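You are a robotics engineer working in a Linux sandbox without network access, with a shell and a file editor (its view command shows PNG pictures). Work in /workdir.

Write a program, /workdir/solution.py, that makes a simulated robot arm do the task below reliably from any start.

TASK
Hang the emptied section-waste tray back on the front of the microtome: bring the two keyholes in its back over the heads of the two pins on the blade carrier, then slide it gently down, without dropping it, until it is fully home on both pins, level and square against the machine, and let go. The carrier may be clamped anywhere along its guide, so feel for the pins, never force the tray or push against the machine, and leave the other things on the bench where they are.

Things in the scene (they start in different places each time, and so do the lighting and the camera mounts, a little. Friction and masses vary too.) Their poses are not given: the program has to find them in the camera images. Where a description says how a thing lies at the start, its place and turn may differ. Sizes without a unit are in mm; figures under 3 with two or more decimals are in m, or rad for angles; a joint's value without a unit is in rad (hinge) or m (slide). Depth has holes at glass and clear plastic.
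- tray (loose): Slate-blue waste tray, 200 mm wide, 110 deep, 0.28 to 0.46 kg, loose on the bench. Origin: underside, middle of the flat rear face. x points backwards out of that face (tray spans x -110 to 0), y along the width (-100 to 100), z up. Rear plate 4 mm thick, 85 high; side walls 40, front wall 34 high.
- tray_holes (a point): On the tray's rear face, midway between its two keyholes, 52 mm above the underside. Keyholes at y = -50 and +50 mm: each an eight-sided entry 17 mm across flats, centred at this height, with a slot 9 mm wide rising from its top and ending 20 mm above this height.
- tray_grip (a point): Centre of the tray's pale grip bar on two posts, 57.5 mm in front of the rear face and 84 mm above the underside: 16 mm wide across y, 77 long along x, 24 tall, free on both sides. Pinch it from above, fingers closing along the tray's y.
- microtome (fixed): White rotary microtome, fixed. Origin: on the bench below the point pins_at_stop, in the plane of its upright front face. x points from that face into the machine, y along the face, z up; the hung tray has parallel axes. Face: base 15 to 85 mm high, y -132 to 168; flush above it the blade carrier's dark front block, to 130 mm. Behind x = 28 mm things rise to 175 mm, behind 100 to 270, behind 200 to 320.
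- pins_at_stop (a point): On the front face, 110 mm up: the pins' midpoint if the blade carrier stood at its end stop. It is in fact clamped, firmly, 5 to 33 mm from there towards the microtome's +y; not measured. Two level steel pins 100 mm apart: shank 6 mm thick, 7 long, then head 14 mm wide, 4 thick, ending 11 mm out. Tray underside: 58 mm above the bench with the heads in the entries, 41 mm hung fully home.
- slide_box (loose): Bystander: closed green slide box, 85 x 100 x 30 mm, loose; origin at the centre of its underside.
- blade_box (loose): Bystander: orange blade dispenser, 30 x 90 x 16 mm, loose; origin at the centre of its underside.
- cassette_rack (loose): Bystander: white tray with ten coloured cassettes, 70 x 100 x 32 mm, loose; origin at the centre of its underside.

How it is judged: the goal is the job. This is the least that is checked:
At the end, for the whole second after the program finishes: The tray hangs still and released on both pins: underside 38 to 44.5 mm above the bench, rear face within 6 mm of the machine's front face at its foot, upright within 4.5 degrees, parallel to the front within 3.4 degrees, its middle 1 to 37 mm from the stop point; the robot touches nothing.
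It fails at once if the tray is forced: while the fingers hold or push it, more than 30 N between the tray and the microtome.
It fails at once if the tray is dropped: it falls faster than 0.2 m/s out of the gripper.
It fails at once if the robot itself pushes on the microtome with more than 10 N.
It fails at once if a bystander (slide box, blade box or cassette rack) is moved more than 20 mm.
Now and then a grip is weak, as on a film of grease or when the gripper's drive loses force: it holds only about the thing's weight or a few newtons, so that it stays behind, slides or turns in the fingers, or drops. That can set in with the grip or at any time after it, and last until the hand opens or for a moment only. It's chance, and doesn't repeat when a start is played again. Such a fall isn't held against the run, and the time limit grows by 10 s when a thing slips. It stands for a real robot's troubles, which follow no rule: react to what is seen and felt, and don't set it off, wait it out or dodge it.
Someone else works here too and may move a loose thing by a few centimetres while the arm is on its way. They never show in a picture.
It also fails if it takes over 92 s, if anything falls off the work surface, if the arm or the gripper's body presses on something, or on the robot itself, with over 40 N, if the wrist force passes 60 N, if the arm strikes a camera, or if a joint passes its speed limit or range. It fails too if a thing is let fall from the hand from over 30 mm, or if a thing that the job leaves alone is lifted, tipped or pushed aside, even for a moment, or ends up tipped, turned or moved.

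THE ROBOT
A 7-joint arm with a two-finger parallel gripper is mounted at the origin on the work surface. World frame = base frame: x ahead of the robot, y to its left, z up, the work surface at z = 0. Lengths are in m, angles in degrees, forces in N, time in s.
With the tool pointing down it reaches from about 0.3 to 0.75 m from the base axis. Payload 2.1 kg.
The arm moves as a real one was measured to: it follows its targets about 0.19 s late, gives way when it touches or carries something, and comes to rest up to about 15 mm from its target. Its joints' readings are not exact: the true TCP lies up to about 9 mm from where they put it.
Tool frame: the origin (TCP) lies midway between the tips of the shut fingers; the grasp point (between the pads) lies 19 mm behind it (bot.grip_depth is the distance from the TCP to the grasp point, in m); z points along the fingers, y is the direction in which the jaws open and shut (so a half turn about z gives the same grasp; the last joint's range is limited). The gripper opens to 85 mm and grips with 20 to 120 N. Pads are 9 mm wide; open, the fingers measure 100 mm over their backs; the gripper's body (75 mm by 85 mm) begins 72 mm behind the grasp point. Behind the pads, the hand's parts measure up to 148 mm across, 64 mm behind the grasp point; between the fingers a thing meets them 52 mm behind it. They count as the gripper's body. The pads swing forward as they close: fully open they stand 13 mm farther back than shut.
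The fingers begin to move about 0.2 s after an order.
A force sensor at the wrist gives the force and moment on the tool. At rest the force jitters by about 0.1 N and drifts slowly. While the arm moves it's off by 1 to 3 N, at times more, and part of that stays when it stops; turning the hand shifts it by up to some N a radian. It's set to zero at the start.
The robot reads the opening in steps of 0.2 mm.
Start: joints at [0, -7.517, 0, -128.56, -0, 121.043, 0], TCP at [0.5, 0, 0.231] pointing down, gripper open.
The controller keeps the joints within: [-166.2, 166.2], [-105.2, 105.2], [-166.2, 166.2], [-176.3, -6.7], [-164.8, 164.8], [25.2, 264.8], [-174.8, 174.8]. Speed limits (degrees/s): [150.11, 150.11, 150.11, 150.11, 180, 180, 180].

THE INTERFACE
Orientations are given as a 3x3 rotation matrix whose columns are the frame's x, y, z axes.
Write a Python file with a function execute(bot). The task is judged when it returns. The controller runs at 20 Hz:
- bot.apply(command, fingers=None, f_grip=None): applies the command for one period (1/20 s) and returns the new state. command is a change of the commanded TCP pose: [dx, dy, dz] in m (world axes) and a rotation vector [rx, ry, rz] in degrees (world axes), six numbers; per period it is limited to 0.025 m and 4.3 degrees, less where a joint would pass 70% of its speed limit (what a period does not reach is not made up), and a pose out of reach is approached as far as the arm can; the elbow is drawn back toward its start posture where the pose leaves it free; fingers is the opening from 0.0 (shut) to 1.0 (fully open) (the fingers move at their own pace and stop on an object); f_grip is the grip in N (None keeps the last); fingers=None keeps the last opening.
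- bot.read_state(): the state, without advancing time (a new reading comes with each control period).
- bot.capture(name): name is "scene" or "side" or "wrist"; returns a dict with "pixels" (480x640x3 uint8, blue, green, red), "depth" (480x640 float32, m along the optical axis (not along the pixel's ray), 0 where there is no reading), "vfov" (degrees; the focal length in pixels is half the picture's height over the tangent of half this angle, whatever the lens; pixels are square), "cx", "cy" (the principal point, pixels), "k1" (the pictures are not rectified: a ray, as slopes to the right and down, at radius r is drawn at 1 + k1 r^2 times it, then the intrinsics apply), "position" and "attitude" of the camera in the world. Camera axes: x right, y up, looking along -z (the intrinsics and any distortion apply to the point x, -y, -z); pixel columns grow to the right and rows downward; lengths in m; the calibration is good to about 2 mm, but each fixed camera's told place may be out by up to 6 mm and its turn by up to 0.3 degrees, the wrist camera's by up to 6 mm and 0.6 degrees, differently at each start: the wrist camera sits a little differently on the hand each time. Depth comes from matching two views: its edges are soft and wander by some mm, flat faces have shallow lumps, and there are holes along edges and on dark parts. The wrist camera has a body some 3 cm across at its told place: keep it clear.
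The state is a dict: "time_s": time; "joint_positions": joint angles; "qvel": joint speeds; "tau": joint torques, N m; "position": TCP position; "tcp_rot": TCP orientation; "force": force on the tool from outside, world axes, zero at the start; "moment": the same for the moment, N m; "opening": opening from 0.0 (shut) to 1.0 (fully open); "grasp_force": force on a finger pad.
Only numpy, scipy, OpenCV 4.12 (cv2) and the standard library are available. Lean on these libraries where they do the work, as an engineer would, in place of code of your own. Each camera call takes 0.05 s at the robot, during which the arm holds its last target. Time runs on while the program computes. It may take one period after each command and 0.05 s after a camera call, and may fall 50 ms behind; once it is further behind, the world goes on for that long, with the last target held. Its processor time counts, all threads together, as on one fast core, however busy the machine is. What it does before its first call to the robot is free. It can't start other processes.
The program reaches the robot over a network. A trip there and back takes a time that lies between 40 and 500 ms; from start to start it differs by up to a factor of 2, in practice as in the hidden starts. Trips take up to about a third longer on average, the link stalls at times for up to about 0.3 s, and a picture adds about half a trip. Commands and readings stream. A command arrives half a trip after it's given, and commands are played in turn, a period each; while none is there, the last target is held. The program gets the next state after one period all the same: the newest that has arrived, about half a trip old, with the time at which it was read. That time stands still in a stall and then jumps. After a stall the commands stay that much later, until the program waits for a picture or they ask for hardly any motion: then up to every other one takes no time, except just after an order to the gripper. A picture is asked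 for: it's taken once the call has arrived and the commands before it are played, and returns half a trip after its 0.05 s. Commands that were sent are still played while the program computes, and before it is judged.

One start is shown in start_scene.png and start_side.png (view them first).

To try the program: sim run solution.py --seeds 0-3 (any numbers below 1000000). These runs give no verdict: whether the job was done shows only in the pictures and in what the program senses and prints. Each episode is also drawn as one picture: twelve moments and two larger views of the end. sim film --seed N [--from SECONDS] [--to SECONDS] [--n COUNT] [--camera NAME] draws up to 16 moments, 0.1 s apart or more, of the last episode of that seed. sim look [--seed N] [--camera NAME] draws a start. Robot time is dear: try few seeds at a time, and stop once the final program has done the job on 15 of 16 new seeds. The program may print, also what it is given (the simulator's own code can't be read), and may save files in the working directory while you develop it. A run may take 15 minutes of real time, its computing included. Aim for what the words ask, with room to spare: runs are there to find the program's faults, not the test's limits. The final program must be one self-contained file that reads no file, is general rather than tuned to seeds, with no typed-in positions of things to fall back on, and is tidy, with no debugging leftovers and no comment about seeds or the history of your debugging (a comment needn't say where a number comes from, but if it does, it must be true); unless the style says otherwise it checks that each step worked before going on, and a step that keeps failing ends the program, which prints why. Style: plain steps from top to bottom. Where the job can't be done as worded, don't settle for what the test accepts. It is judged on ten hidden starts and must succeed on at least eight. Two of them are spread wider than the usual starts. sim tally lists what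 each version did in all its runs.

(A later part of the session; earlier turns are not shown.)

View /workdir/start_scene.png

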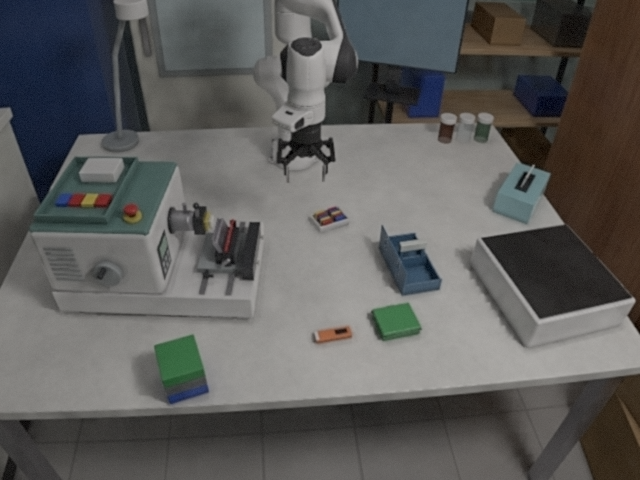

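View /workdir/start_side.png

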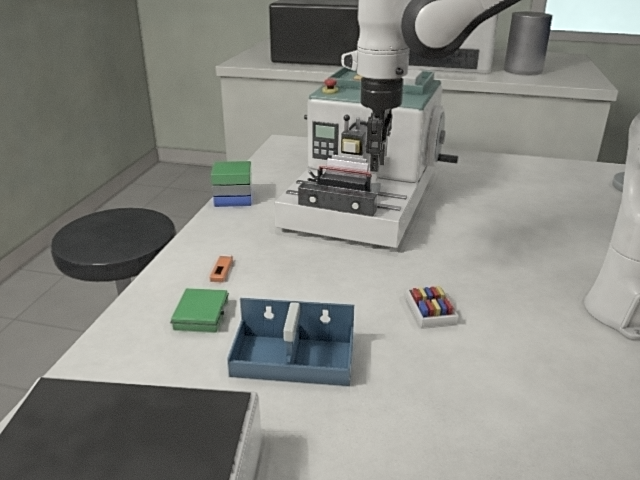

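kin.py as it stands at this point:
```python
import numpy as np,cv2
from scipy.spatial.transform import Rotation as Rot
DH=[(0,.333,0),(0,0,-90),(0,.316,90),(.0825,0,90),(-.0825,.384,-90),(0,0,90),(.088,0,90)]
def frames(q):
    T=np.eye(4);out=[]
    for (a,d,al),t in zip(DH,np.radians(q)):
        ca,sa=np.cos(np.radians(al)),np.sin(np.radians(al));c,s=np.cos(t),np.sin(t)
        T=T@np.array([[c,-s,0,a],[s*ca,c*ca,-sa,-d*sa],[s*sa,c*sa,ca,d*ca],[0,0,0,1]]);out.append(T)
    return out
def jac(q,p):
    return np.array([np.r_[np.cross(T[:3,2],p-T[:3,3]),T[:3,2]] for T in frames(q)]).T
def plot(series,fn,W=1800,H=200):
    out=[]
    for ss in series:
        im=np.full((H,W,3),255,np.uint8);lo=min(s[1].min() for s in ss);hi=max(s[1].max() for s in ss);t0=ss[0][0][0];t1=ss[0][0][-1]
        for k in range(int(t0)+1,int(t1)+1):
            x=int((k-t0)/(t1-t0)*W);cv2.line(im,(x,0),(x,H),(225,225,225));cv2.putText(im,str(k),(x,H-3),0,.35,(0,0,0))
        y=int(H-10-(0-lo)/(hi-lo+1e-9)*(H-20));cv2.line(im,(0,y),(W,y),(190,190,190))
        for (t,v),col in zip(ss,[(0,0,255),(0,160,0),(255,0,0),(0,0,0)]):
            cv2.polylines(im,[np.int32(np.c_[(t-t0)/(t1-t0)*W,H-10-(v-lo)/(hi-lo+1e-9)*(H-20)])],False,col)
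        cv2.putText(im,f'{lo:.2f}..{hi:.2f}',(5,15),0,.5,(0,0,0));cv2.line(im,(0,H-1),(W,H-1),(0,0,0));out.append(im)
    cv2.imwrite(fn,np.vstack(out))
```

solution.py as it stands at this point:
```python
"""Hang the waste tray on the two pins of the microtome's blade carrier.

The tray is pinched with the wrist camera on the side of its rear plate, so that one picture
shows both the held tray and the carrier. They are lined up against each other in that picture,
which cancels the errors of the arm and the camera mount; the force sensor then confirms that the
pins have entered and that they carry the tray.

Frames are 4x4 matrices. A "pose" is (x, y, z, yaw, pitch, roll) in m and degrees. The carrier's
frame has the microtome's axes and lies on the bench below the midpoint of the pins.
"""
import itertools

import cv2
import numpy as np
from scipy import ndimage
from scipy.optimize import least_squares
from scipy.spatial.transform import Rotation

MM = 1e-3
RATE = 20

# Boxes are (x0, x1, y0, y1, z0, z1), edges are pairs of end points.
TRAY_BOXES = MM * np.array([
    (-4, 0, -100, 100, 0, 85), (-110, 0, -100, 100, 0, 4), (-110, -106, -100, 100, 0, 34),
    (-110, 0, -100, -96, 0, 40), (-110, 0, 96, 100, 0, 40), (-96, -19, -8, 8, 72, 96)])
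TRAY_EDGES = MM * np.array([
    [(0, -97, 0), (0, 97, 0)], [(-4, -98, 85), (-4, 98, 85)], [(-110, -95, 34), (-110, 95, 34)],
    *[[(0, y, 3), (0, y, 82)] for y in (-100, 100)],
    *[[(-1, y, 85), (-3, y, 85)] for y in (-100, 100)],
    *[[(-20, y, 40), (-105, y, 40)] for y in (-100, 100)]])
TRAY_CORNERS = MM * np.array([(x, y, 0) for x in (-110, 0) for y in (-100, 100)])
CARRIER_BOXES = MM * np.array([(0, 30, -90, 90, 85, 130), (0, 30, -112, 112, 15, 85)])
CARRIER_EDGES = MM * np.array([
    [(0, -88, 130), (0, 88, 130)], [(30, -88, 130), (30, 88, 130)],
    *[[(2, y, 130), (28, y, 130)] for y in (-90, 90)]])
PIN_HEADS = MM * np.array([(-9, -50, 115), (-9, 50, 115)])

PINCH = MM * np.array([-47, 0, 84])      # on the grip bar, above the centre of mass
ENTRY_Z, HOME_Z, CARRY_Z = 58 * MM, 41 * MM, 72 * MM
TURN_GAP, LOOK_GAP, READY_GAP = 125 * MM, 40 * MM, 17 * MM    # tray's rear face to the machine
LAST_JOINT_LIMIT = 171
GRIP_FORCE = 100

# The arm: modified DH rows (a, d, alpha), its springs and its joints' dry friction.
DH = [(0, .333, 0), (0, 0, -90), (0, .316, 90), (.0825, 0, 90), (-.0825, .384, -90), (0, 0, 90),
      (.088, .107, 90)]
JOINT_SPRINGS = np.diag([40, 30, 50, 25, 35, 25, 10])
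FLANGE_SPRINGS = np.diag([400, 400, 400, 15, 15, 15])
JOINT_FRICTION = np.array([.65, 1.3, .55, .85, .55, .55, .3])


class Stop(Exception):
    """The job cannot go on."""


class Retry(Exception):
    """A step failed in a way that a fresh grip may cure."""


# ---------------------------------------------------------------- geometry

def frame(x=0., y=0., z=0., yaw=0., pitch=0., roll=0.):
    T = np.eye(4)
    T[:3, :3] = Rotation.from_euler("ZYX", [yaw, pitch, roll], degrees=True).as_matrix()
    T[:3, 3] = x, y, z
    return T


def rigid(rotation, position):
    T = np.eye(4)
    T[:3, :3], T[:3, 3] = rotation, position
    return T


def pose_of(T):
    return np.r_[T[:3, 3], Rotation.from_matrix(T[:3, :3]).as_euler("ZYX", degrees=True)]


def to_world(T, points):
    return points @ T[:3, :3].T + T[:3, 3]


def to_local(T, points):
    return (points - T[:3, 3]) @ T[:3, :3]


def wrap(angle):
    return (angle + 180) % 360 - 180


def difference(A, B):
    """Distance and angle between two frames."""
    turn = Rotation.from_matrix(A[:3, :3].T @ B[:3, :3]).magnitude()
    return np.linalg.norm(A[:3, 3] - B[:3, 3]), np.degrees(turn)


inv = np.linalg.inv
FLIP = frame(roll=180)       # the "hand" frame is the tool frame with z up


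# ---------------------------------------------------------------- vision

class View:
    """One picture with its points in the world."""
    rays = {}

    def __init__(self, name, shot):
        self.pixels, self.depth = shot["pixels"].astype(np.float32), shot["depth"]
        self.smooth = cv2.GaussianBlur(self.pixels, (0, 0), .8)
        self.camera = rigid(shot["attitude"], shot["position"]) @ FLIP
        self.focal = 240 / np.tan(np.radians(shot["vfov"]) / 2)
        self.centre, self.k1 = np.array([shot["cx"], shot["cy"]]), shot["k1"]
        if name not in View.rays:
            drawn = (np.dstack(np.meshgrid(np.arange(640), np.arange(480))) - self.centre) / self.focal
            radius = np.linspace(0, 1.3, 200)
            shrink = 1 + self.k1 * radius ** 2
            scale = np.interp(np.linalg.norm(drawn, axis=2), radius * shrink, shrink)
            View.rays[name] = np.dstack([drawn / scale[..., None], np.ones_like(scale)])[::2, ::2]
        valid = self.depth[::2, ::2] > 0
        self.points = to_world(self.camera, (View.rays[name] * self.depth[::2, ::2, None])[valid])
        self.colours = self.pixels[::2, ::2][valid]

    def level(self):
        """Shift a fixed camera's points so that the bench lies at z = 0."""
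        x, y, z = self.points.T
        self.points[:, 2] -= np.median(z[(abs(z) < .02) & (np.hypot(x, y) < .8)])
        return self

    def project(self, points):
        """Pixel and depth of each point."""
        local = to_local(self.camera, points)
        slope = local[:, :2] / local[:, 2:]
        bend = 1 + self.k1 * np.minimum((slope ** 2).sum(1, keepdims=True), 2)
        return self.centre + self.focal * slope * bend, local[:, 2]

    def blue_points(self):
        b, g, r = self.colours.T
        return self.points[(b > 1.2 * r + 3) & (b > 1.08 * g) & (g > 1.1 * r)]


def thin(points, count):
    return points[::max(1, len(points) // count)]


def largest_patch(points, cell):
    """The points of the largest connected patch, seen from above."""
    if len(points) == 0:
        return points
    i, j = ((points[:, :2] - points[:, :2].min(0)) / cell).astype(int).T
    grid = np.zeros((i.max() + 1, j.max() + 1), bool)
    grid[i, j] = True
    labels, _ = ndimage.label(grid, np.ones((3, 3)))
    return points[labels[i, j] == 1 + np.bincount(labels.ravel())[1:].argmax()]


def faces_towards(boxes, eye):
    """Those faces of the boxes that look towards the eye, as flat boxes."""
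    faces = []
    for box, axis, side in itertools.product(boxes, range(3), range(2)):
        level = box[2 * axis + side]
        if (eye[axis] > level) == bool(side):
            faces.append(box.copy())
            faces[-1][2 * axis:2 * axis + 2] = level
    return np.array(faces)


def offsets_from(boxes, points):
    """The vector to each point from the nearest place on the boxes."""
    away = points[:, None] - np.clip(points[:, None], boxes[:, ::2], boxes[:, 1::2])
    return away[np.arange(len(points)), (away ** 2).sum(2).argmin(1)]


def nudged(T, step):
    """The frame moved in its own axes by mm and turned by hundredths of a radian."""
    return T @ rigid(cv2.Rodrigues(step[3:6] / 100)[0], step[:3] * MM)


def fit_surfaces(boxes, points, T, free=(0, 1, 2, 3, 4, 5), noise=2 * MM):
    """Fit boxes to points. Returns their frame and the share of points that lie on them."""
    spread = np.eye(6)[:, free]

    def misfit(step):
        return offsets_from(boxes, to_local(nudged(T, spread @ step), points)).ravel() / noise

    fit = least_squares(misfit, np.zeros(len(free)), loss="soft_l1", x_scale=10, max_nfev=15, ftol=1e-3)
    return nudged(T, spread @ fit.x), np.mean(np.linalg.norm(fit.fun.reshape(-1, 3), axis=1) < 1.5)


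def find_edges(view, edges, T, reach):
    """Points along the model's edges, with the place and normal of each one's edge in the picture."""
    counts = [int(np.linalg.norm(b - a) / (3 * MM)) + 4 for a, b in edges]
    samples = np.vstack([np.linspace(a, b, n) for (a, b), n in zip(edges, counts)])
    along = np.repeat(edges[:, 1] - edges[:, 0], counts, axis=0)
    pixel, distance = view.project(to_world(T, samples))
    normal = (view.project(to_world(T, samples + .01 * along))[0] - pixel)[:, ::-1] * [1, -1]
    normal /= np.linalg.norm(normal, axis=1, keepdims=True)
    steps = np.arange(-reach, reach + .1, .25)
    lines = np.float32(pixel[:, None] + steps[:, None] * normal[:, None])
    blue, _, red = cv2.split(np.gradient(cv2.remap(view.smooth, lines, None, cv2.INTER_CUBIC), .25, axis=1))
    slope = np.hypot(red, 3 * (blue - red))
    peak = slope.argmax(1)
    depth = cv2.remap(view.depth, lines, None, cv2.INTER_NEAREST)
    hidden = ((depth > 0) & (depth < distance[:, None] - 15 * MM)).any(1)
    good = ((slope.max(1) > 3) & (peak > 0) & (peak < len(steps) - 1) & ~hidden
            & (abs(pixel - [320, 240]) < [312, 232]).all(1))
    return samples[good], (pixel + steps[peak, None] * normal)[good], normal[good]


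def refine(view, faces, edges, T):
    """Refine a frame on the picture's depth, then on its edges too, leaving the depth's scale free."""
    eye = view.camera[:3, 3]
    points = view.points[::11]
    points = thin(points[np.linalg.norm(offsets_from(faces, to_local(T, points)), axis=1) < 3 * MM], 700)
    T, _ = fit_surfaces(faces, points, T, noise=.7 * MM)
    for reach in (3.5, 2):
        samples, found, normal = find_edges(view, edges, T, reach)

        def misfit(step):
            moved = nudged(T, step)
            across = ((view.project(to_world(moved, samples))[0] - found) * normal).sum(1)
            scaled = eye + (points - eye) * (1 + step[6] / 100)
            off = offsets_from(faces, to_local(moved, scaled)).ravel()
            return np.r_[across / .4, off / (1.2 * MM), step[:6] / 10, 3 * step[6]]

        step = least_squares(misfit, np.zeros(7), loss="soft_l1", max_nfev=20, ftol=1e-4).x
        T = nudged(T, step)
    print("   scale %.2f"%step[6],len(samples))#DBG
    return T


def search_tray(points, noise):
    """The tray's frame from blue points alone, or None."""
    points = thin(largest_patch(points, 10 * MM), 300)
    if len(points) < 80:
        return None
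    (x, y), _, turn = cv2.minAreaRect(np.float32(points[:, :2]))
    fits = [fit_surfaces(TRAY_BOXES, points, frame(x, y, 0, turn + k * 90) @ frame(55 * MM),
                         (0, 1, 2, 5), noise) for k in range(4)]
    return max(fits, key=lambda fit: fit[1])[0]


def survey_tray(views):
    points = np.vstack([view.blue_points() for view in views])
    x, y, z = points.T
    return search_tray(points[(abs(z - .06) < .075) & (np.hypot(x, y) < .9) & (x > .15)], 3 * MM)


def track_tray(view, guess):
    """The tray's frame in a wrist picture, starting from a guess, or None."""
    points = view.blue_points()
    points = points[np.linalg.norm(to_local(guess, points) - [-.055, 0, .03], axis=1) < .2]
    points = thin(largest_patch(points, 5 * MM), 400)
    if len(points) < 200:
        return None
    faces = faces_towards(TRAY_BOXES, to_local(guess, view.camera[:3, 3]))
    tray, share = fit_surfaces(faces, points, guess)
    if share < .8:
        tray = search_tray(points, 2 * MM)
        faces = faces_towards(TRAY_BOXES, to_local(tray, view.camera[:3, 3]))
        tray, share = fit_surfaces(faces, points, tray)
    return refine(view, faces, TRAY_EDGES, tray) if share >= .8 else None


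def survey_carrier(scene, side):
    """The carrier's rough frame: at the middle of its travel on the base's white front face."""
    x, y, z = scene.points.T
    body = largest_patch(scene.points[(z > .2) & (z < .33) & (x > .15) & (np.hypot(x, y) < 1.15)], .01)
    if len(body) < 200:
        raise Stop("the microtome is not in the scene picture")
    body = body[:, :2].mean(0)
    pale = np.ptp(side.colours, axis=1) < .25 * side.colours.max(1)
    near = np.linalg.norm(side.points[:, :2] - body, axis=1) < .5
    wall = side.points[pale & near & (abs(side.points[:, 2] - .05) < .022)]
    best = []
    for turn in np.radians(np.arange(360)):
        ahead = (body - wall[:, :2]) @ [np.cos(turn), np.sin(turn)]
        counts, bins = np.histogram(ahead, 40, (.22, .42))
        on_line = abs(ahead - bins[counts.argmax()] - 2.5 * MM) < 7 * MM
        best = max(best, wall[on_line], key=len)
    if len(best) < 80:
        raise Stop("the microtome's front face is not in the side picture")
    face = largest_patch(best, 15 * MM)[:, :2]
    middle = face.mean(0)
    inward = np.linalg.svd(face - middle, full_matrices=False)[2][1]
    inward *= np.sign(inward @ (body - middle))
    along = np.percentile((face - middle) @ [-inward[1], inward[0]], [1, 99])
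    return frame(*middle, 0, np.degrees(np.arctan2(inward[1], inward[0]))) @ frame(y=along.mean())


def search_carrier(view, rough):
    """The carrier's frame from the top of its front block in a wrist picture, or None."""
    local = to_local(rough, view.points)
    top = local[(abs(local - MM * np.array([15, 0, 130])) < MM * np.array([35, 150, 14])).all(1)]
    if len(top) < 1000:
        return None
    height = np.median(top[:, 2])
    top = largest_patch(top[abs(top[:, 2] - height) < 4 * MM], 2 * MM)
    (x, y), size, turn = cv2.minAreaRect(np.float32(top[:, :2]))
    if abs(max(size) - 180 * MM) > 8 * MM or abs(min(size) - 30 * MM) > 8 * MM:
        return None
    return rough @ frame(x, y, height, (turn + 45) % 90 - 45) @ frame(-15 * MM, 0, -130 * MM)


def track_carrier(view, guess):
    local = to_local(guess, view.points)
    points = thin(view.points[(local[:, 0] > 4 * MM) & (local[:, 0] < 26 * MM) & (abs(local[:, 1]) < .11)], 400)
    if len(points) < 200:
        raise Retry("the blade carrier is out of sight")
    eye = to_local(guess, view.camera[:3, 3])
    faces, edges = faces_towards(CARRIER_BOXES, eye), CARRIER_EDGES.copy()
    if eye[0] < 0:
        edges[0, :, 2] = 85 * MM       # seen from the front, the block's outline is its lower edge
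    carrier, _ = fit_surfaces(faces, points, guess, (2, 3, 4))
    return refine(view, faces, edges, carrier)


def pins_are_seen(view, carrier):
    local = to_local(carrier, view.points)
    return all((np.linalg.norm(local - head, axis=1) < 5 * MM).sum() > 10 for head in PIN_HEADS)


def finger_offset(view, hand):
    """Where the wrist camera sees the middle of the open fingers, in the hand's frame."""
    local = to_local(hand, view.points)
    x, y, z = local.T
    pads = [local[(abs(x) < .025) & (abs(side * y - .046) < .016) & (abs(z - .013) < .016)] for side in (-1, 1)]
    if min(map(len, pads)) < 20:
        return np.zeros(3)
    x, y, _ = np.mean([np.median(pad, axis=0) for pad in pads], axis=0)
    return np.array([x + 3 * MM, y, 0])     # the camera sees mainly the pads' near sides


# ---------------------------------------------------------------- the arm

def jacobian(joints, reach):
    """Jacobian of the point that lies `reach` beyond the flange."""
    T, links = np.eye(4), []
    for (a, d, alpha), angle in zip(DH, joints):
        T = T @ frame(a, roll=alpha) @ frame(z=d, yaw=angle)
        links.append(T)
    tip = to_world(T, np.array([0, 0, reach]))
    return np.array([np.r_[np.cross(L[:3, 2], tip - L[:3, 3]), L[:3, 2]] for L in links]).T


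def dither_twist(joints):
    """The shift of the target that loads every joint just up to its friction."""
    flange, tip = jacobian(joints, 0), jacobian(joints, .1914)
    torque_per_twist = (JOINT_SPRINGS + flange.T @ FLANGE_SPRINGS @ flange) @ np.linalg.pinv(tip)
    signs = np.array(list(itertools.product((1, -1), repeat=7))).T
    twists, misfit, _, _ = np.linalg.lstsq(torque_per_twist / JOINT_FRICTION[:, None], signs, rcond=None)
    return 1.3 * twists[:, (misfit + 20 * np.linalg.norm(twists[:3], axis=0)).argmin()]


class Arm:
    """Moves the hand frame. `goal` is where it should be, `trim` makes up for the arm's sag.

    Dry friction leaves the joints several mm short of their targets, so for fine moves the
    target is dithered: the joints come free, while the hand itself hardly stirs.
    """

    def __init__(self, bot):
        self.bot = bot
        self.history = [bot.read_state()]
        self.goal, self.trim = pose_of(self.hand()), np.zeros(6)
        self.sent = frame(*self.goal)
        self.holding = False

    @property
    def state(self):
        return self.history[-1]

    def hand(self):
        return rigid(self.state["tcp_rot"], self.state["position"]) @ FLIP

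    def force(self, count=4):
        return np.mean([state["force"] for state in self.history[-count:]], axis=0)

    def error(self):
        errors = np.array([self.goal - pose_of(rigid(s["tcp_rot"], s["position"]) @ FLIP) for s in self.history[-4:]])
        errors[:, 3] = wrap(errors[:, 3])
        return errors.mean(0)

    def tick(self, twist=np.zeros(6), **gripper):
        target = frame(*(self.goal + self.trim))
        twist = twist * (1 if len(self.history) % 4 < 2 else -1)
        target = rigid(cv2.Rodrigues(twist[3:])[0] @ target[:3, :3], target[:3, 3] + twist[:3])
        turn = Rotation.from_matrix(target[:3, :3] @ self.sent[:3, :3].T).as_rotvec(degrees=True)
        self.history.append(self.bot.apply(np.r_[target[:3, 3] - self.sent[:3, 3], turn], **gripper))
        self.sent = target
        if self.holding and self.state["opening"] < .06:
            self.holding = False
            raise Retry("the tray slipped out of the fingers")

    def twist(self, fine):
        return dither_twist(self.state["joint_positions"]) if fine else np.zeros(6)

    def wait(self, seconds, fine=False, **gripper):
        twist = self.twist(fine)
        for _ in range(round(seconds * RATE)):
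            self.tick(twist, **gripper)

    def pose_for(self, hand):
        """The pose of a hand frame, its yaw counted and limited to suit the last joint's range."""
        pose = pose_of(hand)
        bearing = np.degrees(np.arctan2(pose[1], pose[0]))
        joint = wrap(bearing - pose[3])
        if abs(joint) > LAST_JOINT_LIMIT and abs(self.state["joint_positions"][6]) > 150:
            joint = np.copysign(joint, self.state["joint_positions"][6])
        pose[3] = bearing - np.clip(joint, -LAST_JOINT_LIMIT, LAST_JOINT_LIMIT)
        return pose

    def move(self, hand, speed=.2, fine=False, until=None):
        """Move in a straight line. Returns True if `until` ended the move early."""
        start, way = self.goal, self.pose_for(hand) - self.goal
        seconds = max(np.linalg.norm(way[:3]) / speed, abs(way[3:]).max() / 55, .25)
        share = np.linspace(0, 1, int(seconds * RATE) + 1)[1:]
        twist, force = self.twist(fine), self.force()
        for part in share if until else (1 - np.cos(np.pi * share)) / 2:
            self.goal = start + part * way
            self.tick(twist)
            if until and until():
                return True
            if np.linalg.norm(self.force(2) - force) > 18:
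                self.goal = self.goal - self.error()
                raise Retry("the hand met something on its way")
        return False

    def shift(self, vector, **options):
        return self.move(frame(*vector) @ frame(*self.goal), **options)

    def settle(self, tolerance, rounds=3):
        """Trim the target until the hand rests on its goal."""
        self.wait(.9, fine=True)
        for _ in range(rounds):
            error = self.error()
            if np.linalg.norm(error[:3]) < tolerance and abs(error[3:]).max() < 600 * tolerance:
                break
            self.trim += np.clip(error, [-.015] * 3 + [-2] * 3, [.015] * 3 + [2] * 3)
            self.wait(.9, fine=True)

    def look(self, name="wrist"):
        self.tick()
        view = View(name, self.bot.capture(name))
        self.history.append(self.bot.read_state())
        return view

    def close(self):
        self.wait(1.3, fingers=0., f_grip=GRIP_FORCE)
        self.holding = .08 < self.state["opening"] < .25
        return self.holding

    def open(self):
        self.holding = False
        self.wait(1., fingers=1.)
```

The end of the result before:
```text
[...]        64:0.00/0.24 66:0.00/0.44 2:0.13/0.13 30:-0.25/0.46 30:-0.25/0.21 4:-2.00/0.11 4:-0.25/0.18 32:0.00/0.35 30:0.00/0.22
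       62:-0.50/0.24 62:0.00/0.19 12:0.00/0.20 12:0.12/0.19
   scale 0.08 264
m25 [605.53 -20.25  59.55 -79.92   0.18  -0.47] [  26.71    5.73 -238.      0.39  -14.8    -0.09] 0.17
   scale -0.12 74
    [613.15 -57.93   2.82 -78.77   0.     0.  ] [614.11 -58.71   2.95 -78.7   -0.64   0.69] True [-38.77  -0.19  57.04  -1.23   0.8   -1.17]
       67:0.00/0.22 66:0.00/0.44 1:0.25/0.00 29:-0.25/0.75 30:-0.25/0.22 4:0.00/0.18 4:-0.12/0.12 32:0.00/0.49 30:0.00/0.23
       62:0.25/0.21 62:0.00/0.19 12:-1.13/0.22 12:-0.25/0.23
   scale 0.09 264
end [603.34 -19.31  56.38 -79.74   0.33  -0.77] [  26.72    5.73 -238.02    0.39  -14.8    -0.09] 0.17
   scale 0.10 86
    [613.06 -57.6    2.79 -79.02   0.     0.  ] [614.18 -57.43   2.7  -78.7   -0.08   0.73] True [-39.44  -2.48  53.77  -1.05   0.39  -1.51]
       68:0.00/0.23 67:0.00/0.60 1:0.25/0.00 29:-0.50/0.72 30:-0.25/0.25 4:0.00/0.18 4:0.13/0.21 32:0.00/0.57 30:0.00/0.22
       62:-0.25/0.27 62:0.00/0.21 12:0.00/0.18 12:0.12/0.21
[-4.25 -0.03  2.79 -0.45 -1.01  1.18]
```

```bash
cd /workdir; python3 - <<'E'
s=open('solution.py').read()
old=s[s.index("def refine"):s.index("        samples, found, normal =")]
s=s.replace(old,'''def refine(view, faces, edges, T, free, reaches):
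    """Refine a frame on depth in its `free` axes, then on edges and depth, with the depth's scale free."""
    eye = view.camera[:3, 3]
    points = view.points[::11]
    points = thin(points[np.linalg.norm(offsets_from(faces, to_local(T, points)), axis=1) < 4 * MM], 700)
    if len(points) < 100:
        return None
    T, _ = fit_surfaces(faces, points, T, free, .7 * MM)
    for reach in reaches:
''')
s=s.replace("""len(samples))#DBG
    return T
""","""len(samples))#DBG
    return T if len(samples) > 70 else None
""")
s=s.replace("refine(view, faces, TRAY_EDGES, tray)","refine(view, faces, TRAY_EDGES, tray, range(6), (3.5, 2))")
s=s.replace("def fit_surfaces(boxes, points, T, free=(0, 1, 2, 3, 4, 5),","def fit_surfaces(boxes, points, T, free=range(6),")
old=s[s.index("def track_carrier"):s.index("def pins_are_seen")]
s=s.replace(old,'''def track_carrier(view, guess):
    """The carrier's frame in a wrist picture, starting from a close guess, or None."""
    eye = to_local(guess, view.camera[:3, 3])
    edges = CARRIER_EDGES.copy()
    if eye[0] < 0:
        edges[0, :, 2] = 85 * MM       # seen from the front, the block's outline is its lower edge
    return refine(view, faces_towards(CARRIER_BOXES, eye), edges, guess, (2, 3, 4), (7, 3, 2))


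''')
s=s.replace("CARRIER_BOXES = MM * np.array([(0, 30, -90, 90, 85, 130), (0, 30, -112, 112, 15, 85)])",
"CARRIER_BOXES = MM * np.array([          # front block, base, bench\n    (0, 30, -90, 90, 85, 130), (0, 30, -135, 135, 15, 85), (-130, -20, -200, 200, -9, 0)])")
s+='''

# ---------------------------------------------------------------- the job

class Job:
    """What is known of the scene, and the steps of the job."""

    def __init__(self, bot):
        self.arm = Arm(bot)
        self.tray = None           # in the world, as last seen
        self.grip = None           # the tray in the hand's frame, as last seen
        self.carrier = None
        self.pinch = None          # the hand in the tray's frame, as it should be
        self.first_place = None

    def say(self, text):
        print(f"{self.arm.state['time_s']:5.1f} s  {text}")

    def on_carrier(self):
        """The tray's pose in the carrier's frame."""
        return pose_of(inv(self.carrier) @ self.tray)

    def hand_for(self, gap, z, y=0.):
        """The hand's frame that puts the held tray square in front of the pins."""
        return self.carrier @ frame(-gap, y, z) @ inv(self.grip)

    def survey(self):
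        arm = self.arm
        views = arm.look("scene").level(), arm.look("side").level()
        self.carrier = survey_carrier(*views)
        self.tray = self.first_place = survey_tray(views)
        if self.tray is None:
            raise Stop("the tray is not in the fixed cameras' pictures")
        fingers = finger_offset(arm.look(), arm.hand())
        self.pinch = frame(*PINCH, 180) @ frame(*-fingers) @ frame(z=-arm.bot.grip_depth)
        self.say(f"tray {pose_of(self.tray).round(3)} carrier {pose_of(self.carrier).round(3)} {fingers}")#DBG

    def see_tray(self):
        """Update the loose tray from the wrist camera. Returns how far it was from where it was expected."""
        tray = track_tray(self.arm.look(), self.tray)
        if tray is None:
            raise Retry("the wrist camera does not find the tray")
        moved, self.tray = difference(tray, self.tray), tray
        self.say(f"tray {pose_of(self.tray).round(4)}")#DBG
        return moved

    def see_held_tray(self, view):
        tray = track_tray(view, self.arm.hand() @ self.grip)
        if tray is None:
            raise Retry("the tray is not seen in the hand")
        self.tray, self.grip = tray, inv(self.arm.hand()) @ tray
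        self.say(f"grip {(pose_of(self.pinch@self.grip)*[1e3,1e3,1e3,1,1,1]).round(2)} f {self.arm.state['grasp_force']:.0f}")#DBG

    def see_both(self):
        view = self.arm.look()
        self.see_held_tray(view)
        carrier = track_carrier(view, self.carrier)
        if carrier is None:
            raise Retry("the blade carrier is not seen")
        self.carrier = carrier
        self.say(f"rel {(self.on_carrier()*[1e3,1e3,1e3,1,1,1]).round(2)} car {(pose_of(carrier)*[1e3,1e3,1e3,1,1,1]).round(2)} err {(self.arm.error()*[1e3,1e3,1e3,1,1,1]).round(2)} F {self.arm.force()@carrier[:3,:3]}")#DBG

    def pick_up(self):
        arm = self.arm
        arm.move(frame(z=.12) @ self.tray @ self.pinch, speed=.25)
        arm.wait(.4)
        self.see_tray()
        arm.move(frame(z=.04) @ self.tray @ self.pinch, speed=.15)
        arm.settle(10 * MM)
        arm.trim += arm.error()
        self.see_tray()
        for _ in range(3):
            rest = arm.force()
            if arm.move(self.tray @ self.pinch, .05, True, lambda: arm.force(2)[2] - rest[2] > 7):
                raise Retry("the fingers met something above the grip bar")
            arm.settle(2 * MM, 2)
            if self.see_tray()[0] < 4 * MM:
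                break
        if not arm.close():
            raise Retry("the fingers did not close on the grip bar")
        self.grip = inv(self.pinch)
        arm.trim[2] += 7 * MM
        arm.shift([0, 0, CARRY_Z], speed=.08)
        arm.wait(.3)
        self.see_held_tray(arm.look())

    def carry(self):
        arm = self.arm
        turning = self.hand_for(TURN_GAP, CARRY_Z)
        arm.move(frame(*turning[:3, 3], *arm.goal[3:]), speed=.15)
        arm.move(turning)
        arm.move(self.hand_for(LOOK_GAP, ENTRY_Z), speed=.09)
        arm.settle(10 * MM)
        arm.trim += arm.error()
        view = arm.look()
        self.see_held_tray(view)
        carrier = search_carrier(view, self.carrier)
        carrier = None if carrier is None else track_carrier(view, carrier)
        if carrier is None or not pins_are_seen(view, carrier):
            raise Retry("the blade carrier and its pins are not seen")
        self.carrier = carrier

    def line_up(self, y, z):
        arm = self.arm
        for _ in range(5):
            arm.move(self.hand_for(READY_GAP, ENTRY_Z + z, y), speed=.04, fine=True)
            arm.settle(.5 * MM)
            self.see_both()
            miss = self.on_carrier() - [-READY_GAP, y, ENTRY_Z + z, 0, 0, 0]
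            if (abs(miss) < [2 * MM, .5 * MM, .5 * MM, .5, .8, .4]).all():
                return

    def feel_for_pins(self):
        arm = self.arm
        for y, z in MM * np.array([(0, 0), (0, 0), (0, 1.2), (0, -1.2), (1.2, 0), (-1.2, 0)]):
            self.line_up(y, z)
            self.rest = arm.force()
            inward = self.carrier[:3, 0]
            arm.shift(inward * (READY_GAP + 12 * MM), speed=.012, fine=True,
                      until=lambda: (self.rest - arm.force()) @ inward > 2.5)
            arm.wait(.5, fine=True)
            self.see_both()
            if self.on_carrier()[0] > -3 * MM:
                return
        raise Retry("the pins do not enter the keyholes")

    def slide_home(self):
        arm = self.arm
        up = self.carrier[:3, 2]
        arm.shift(-up * 40 * MM, speed=.012, fine=True, until=lambda: (arm.force() - self.rest) @ up > 4.5)
        arm.wait(.5, fine=True)
        self.see_both()

    def let_go(self):
        arm = self.arm
        arm.open()
        arm.shift([0, 0, .06], speed=.08)
        arm.wait(.4)
        view = arm.look()
        self.tray = track_tray(view, self.tray)
        self.carrier = track_carrier(view, self.carrier)
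        self.say(f"final {(self.on_carrier()*[1e3,1e3,1e3,1,1,1]).round(2)}")


def execute(bot):
    job = Job(bot)
    try:
        job.survey()
        job.pick_up()
        job.carry()
        job.feel_for_pins()
        job.slide_home()
        job.let_go()
    except (Stop, Retry) as why:
        job.say(f"stopped: {why}")
'''
open('solution.py','w').write(s)
E
cat > rec.py <<'E'

import pickle, time as _t
np.set_printoptions(suppress=True,precision=3,linewidth=200)
_execute=execute
class Rec:
    def __init__(s,b): s.b=b;s.grip_depth=b.grip_depth;s.log=[];s.caps=[];s.c=np.zeros(6)
    def read_state(s): return s.b.read_state()
    def apply(s,c,**k):
        s.c=s.c+c;st=s.b.apply(c,**k);s.log.append((s.c,st));return st
    def capture(s,n):
        c=s.b.capture(n);s.caps.append((n,c,s.b.read_state()));return c
def execute(bot):
    r=Rec(bot)
    try:_execute(r)
    finally:
        n='data/r_%d.pkl'%(_t.time()*1000%1e9);print(n);pickle.dump((r.log,r.caps),open(n,'wb'))
E
cat solution.py rec.py > run.py; sim run run.py --seeds 1
```

```text
seed 1: ran (31.92 s, 1.3 s of it while the program computed)
  peaks (forces smoothed over 0.04 s; joint_speed as a share of its limit): {'wrist_N': 6.02, 'joint_speed': 0.56}
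  printed:
      0.9 s  tray [  0.53    0.214   0.006 145.241   0.      0.   ] carrier [  0.605  -0.057   0.    -79.583   0.      0.   ] [ 0.002 -0.003  0.   ]
       scale 0.12 275
      2.4 s  tray [  0.539   0.206   0.002 146.056   0.819  -0.193]
       scale 0.07 286
      4.2 s  tray [  0.538   0.206   0.002 146.115   0.798  -0.128]
       scale 0.08 302
      6.3 s  tray [  0.537   0.206   0.002 146.127   0.852  -0.184]
       scale 0.14 272
      9.2 s  grip [ 1.12 -0.13 -1.07  0.06 -0.29 -0.12] f 98
       scale 0.08 270
     14.2 s  grip [ 1.73 -0.76 -1.06 -0.04 -0.35 -0.15] f 98
       scale 0.13 89
       scale 0.14 252
     18.8 s  grip [ 0.87 -0.09 -0.86  0.1  -0.4  -0.02] f 98
       scale 0.15 137
     18.8 s  rel [-18.88   1.24  58.25   0.03   0.33   0.08] car [614.01 -58.87   2.67 -78.7   -0.63   0.73] err [ 0.19 -0.29 -0.06  0.04  0.11  0.  ] F [-7.333  1.721 -2.835]
       scale 0.15 255
     21.3 s  grip [ 1.1   0.07 -1.11  0.07 -0.4  -0.06] f 98
       scale 0.19 145
     21.3 s  rel [-17.29  -0.12  57.78  -0.01   0.17  -0.08] car [614.03 -59.15   2.65 -78.72  -0.76   0.73] err [ 0.33 -0.32 -0.01  0.01  0.05 -0.01] F [-7.251  1.87  -3.23 ]
       scale 0.16 161
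     24.6 s  grip [ 0.87 -0.13 -1.11  0.02 -0.18 -0.01] f 98
       scale -0.02 146
     24.6 s  rel [-0.35  0.08 57.04 -0.01  0.26 -0.12] car [613.37 -58.78   2.98 -78.75  -0.39   0.69] err [  2.43 -10.5    0.26  -0.02   0.24  -0.17] F [-11.262   1.726  -2.876]
       scale 0.14 146
     27.8 s  grip [ 1.19 -0.4  -0.91 -0.03 -0.47 -0.14] f 99
       scale 0.09 148
     27.8 s  rel [-0.2   1.1  40.94 -0.01  0.12  0.02] car [613.11 -58.87   2.61 -78.7   -0.48   0.68] err [  2.1  -10.81 -10.3   -0.11   0.34   0.1 ] F [-11.362   0.735   2.955]
       scale 0.06 183
       scale -0.01 125
     30.4 s  final [ 0.84  0.87 40.89  0.9  -2.26  0.03]
    data/r_215630331.pkl
seed 1 drawn, picture: /workdir/pics/film_8_1.png
1 run
```

View /workdir/pics/film_8_1.png

```bash
cd /workdir; cat > pl.py <<'E'
import pickle,sys
from kin import *
log,caps=pickle.load(open(sys.argv[1],'rb'));a,b=map(float,sys.argv[2:4])
L=[l for l in log if a<l[1]['time_s']<b];T=np.array([l[1]['time_s'] for l in L]);C=(np.array([l[0][:3] for l in L])+[.5,0,.231])*1e3
g=lambda k:np.array([l[1][k] for l in L]);P=g('position')*1e3;F=g('force');M=g('moment')
plot([[(T,C[:,k]),(T,P[:,k])] for k in range(3)]+[[(T,F[:,k]-F[0,k]) for k in range(3)],[(T,M[:,k]) for k in range(3)],[(T,g('opening')),(T,g('grasp_force')/100)]],'pics/c.png',H=230)
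E
python3 pl.py data/r_215630331.pkl 12 31
```

View /workdir/pics/c.png

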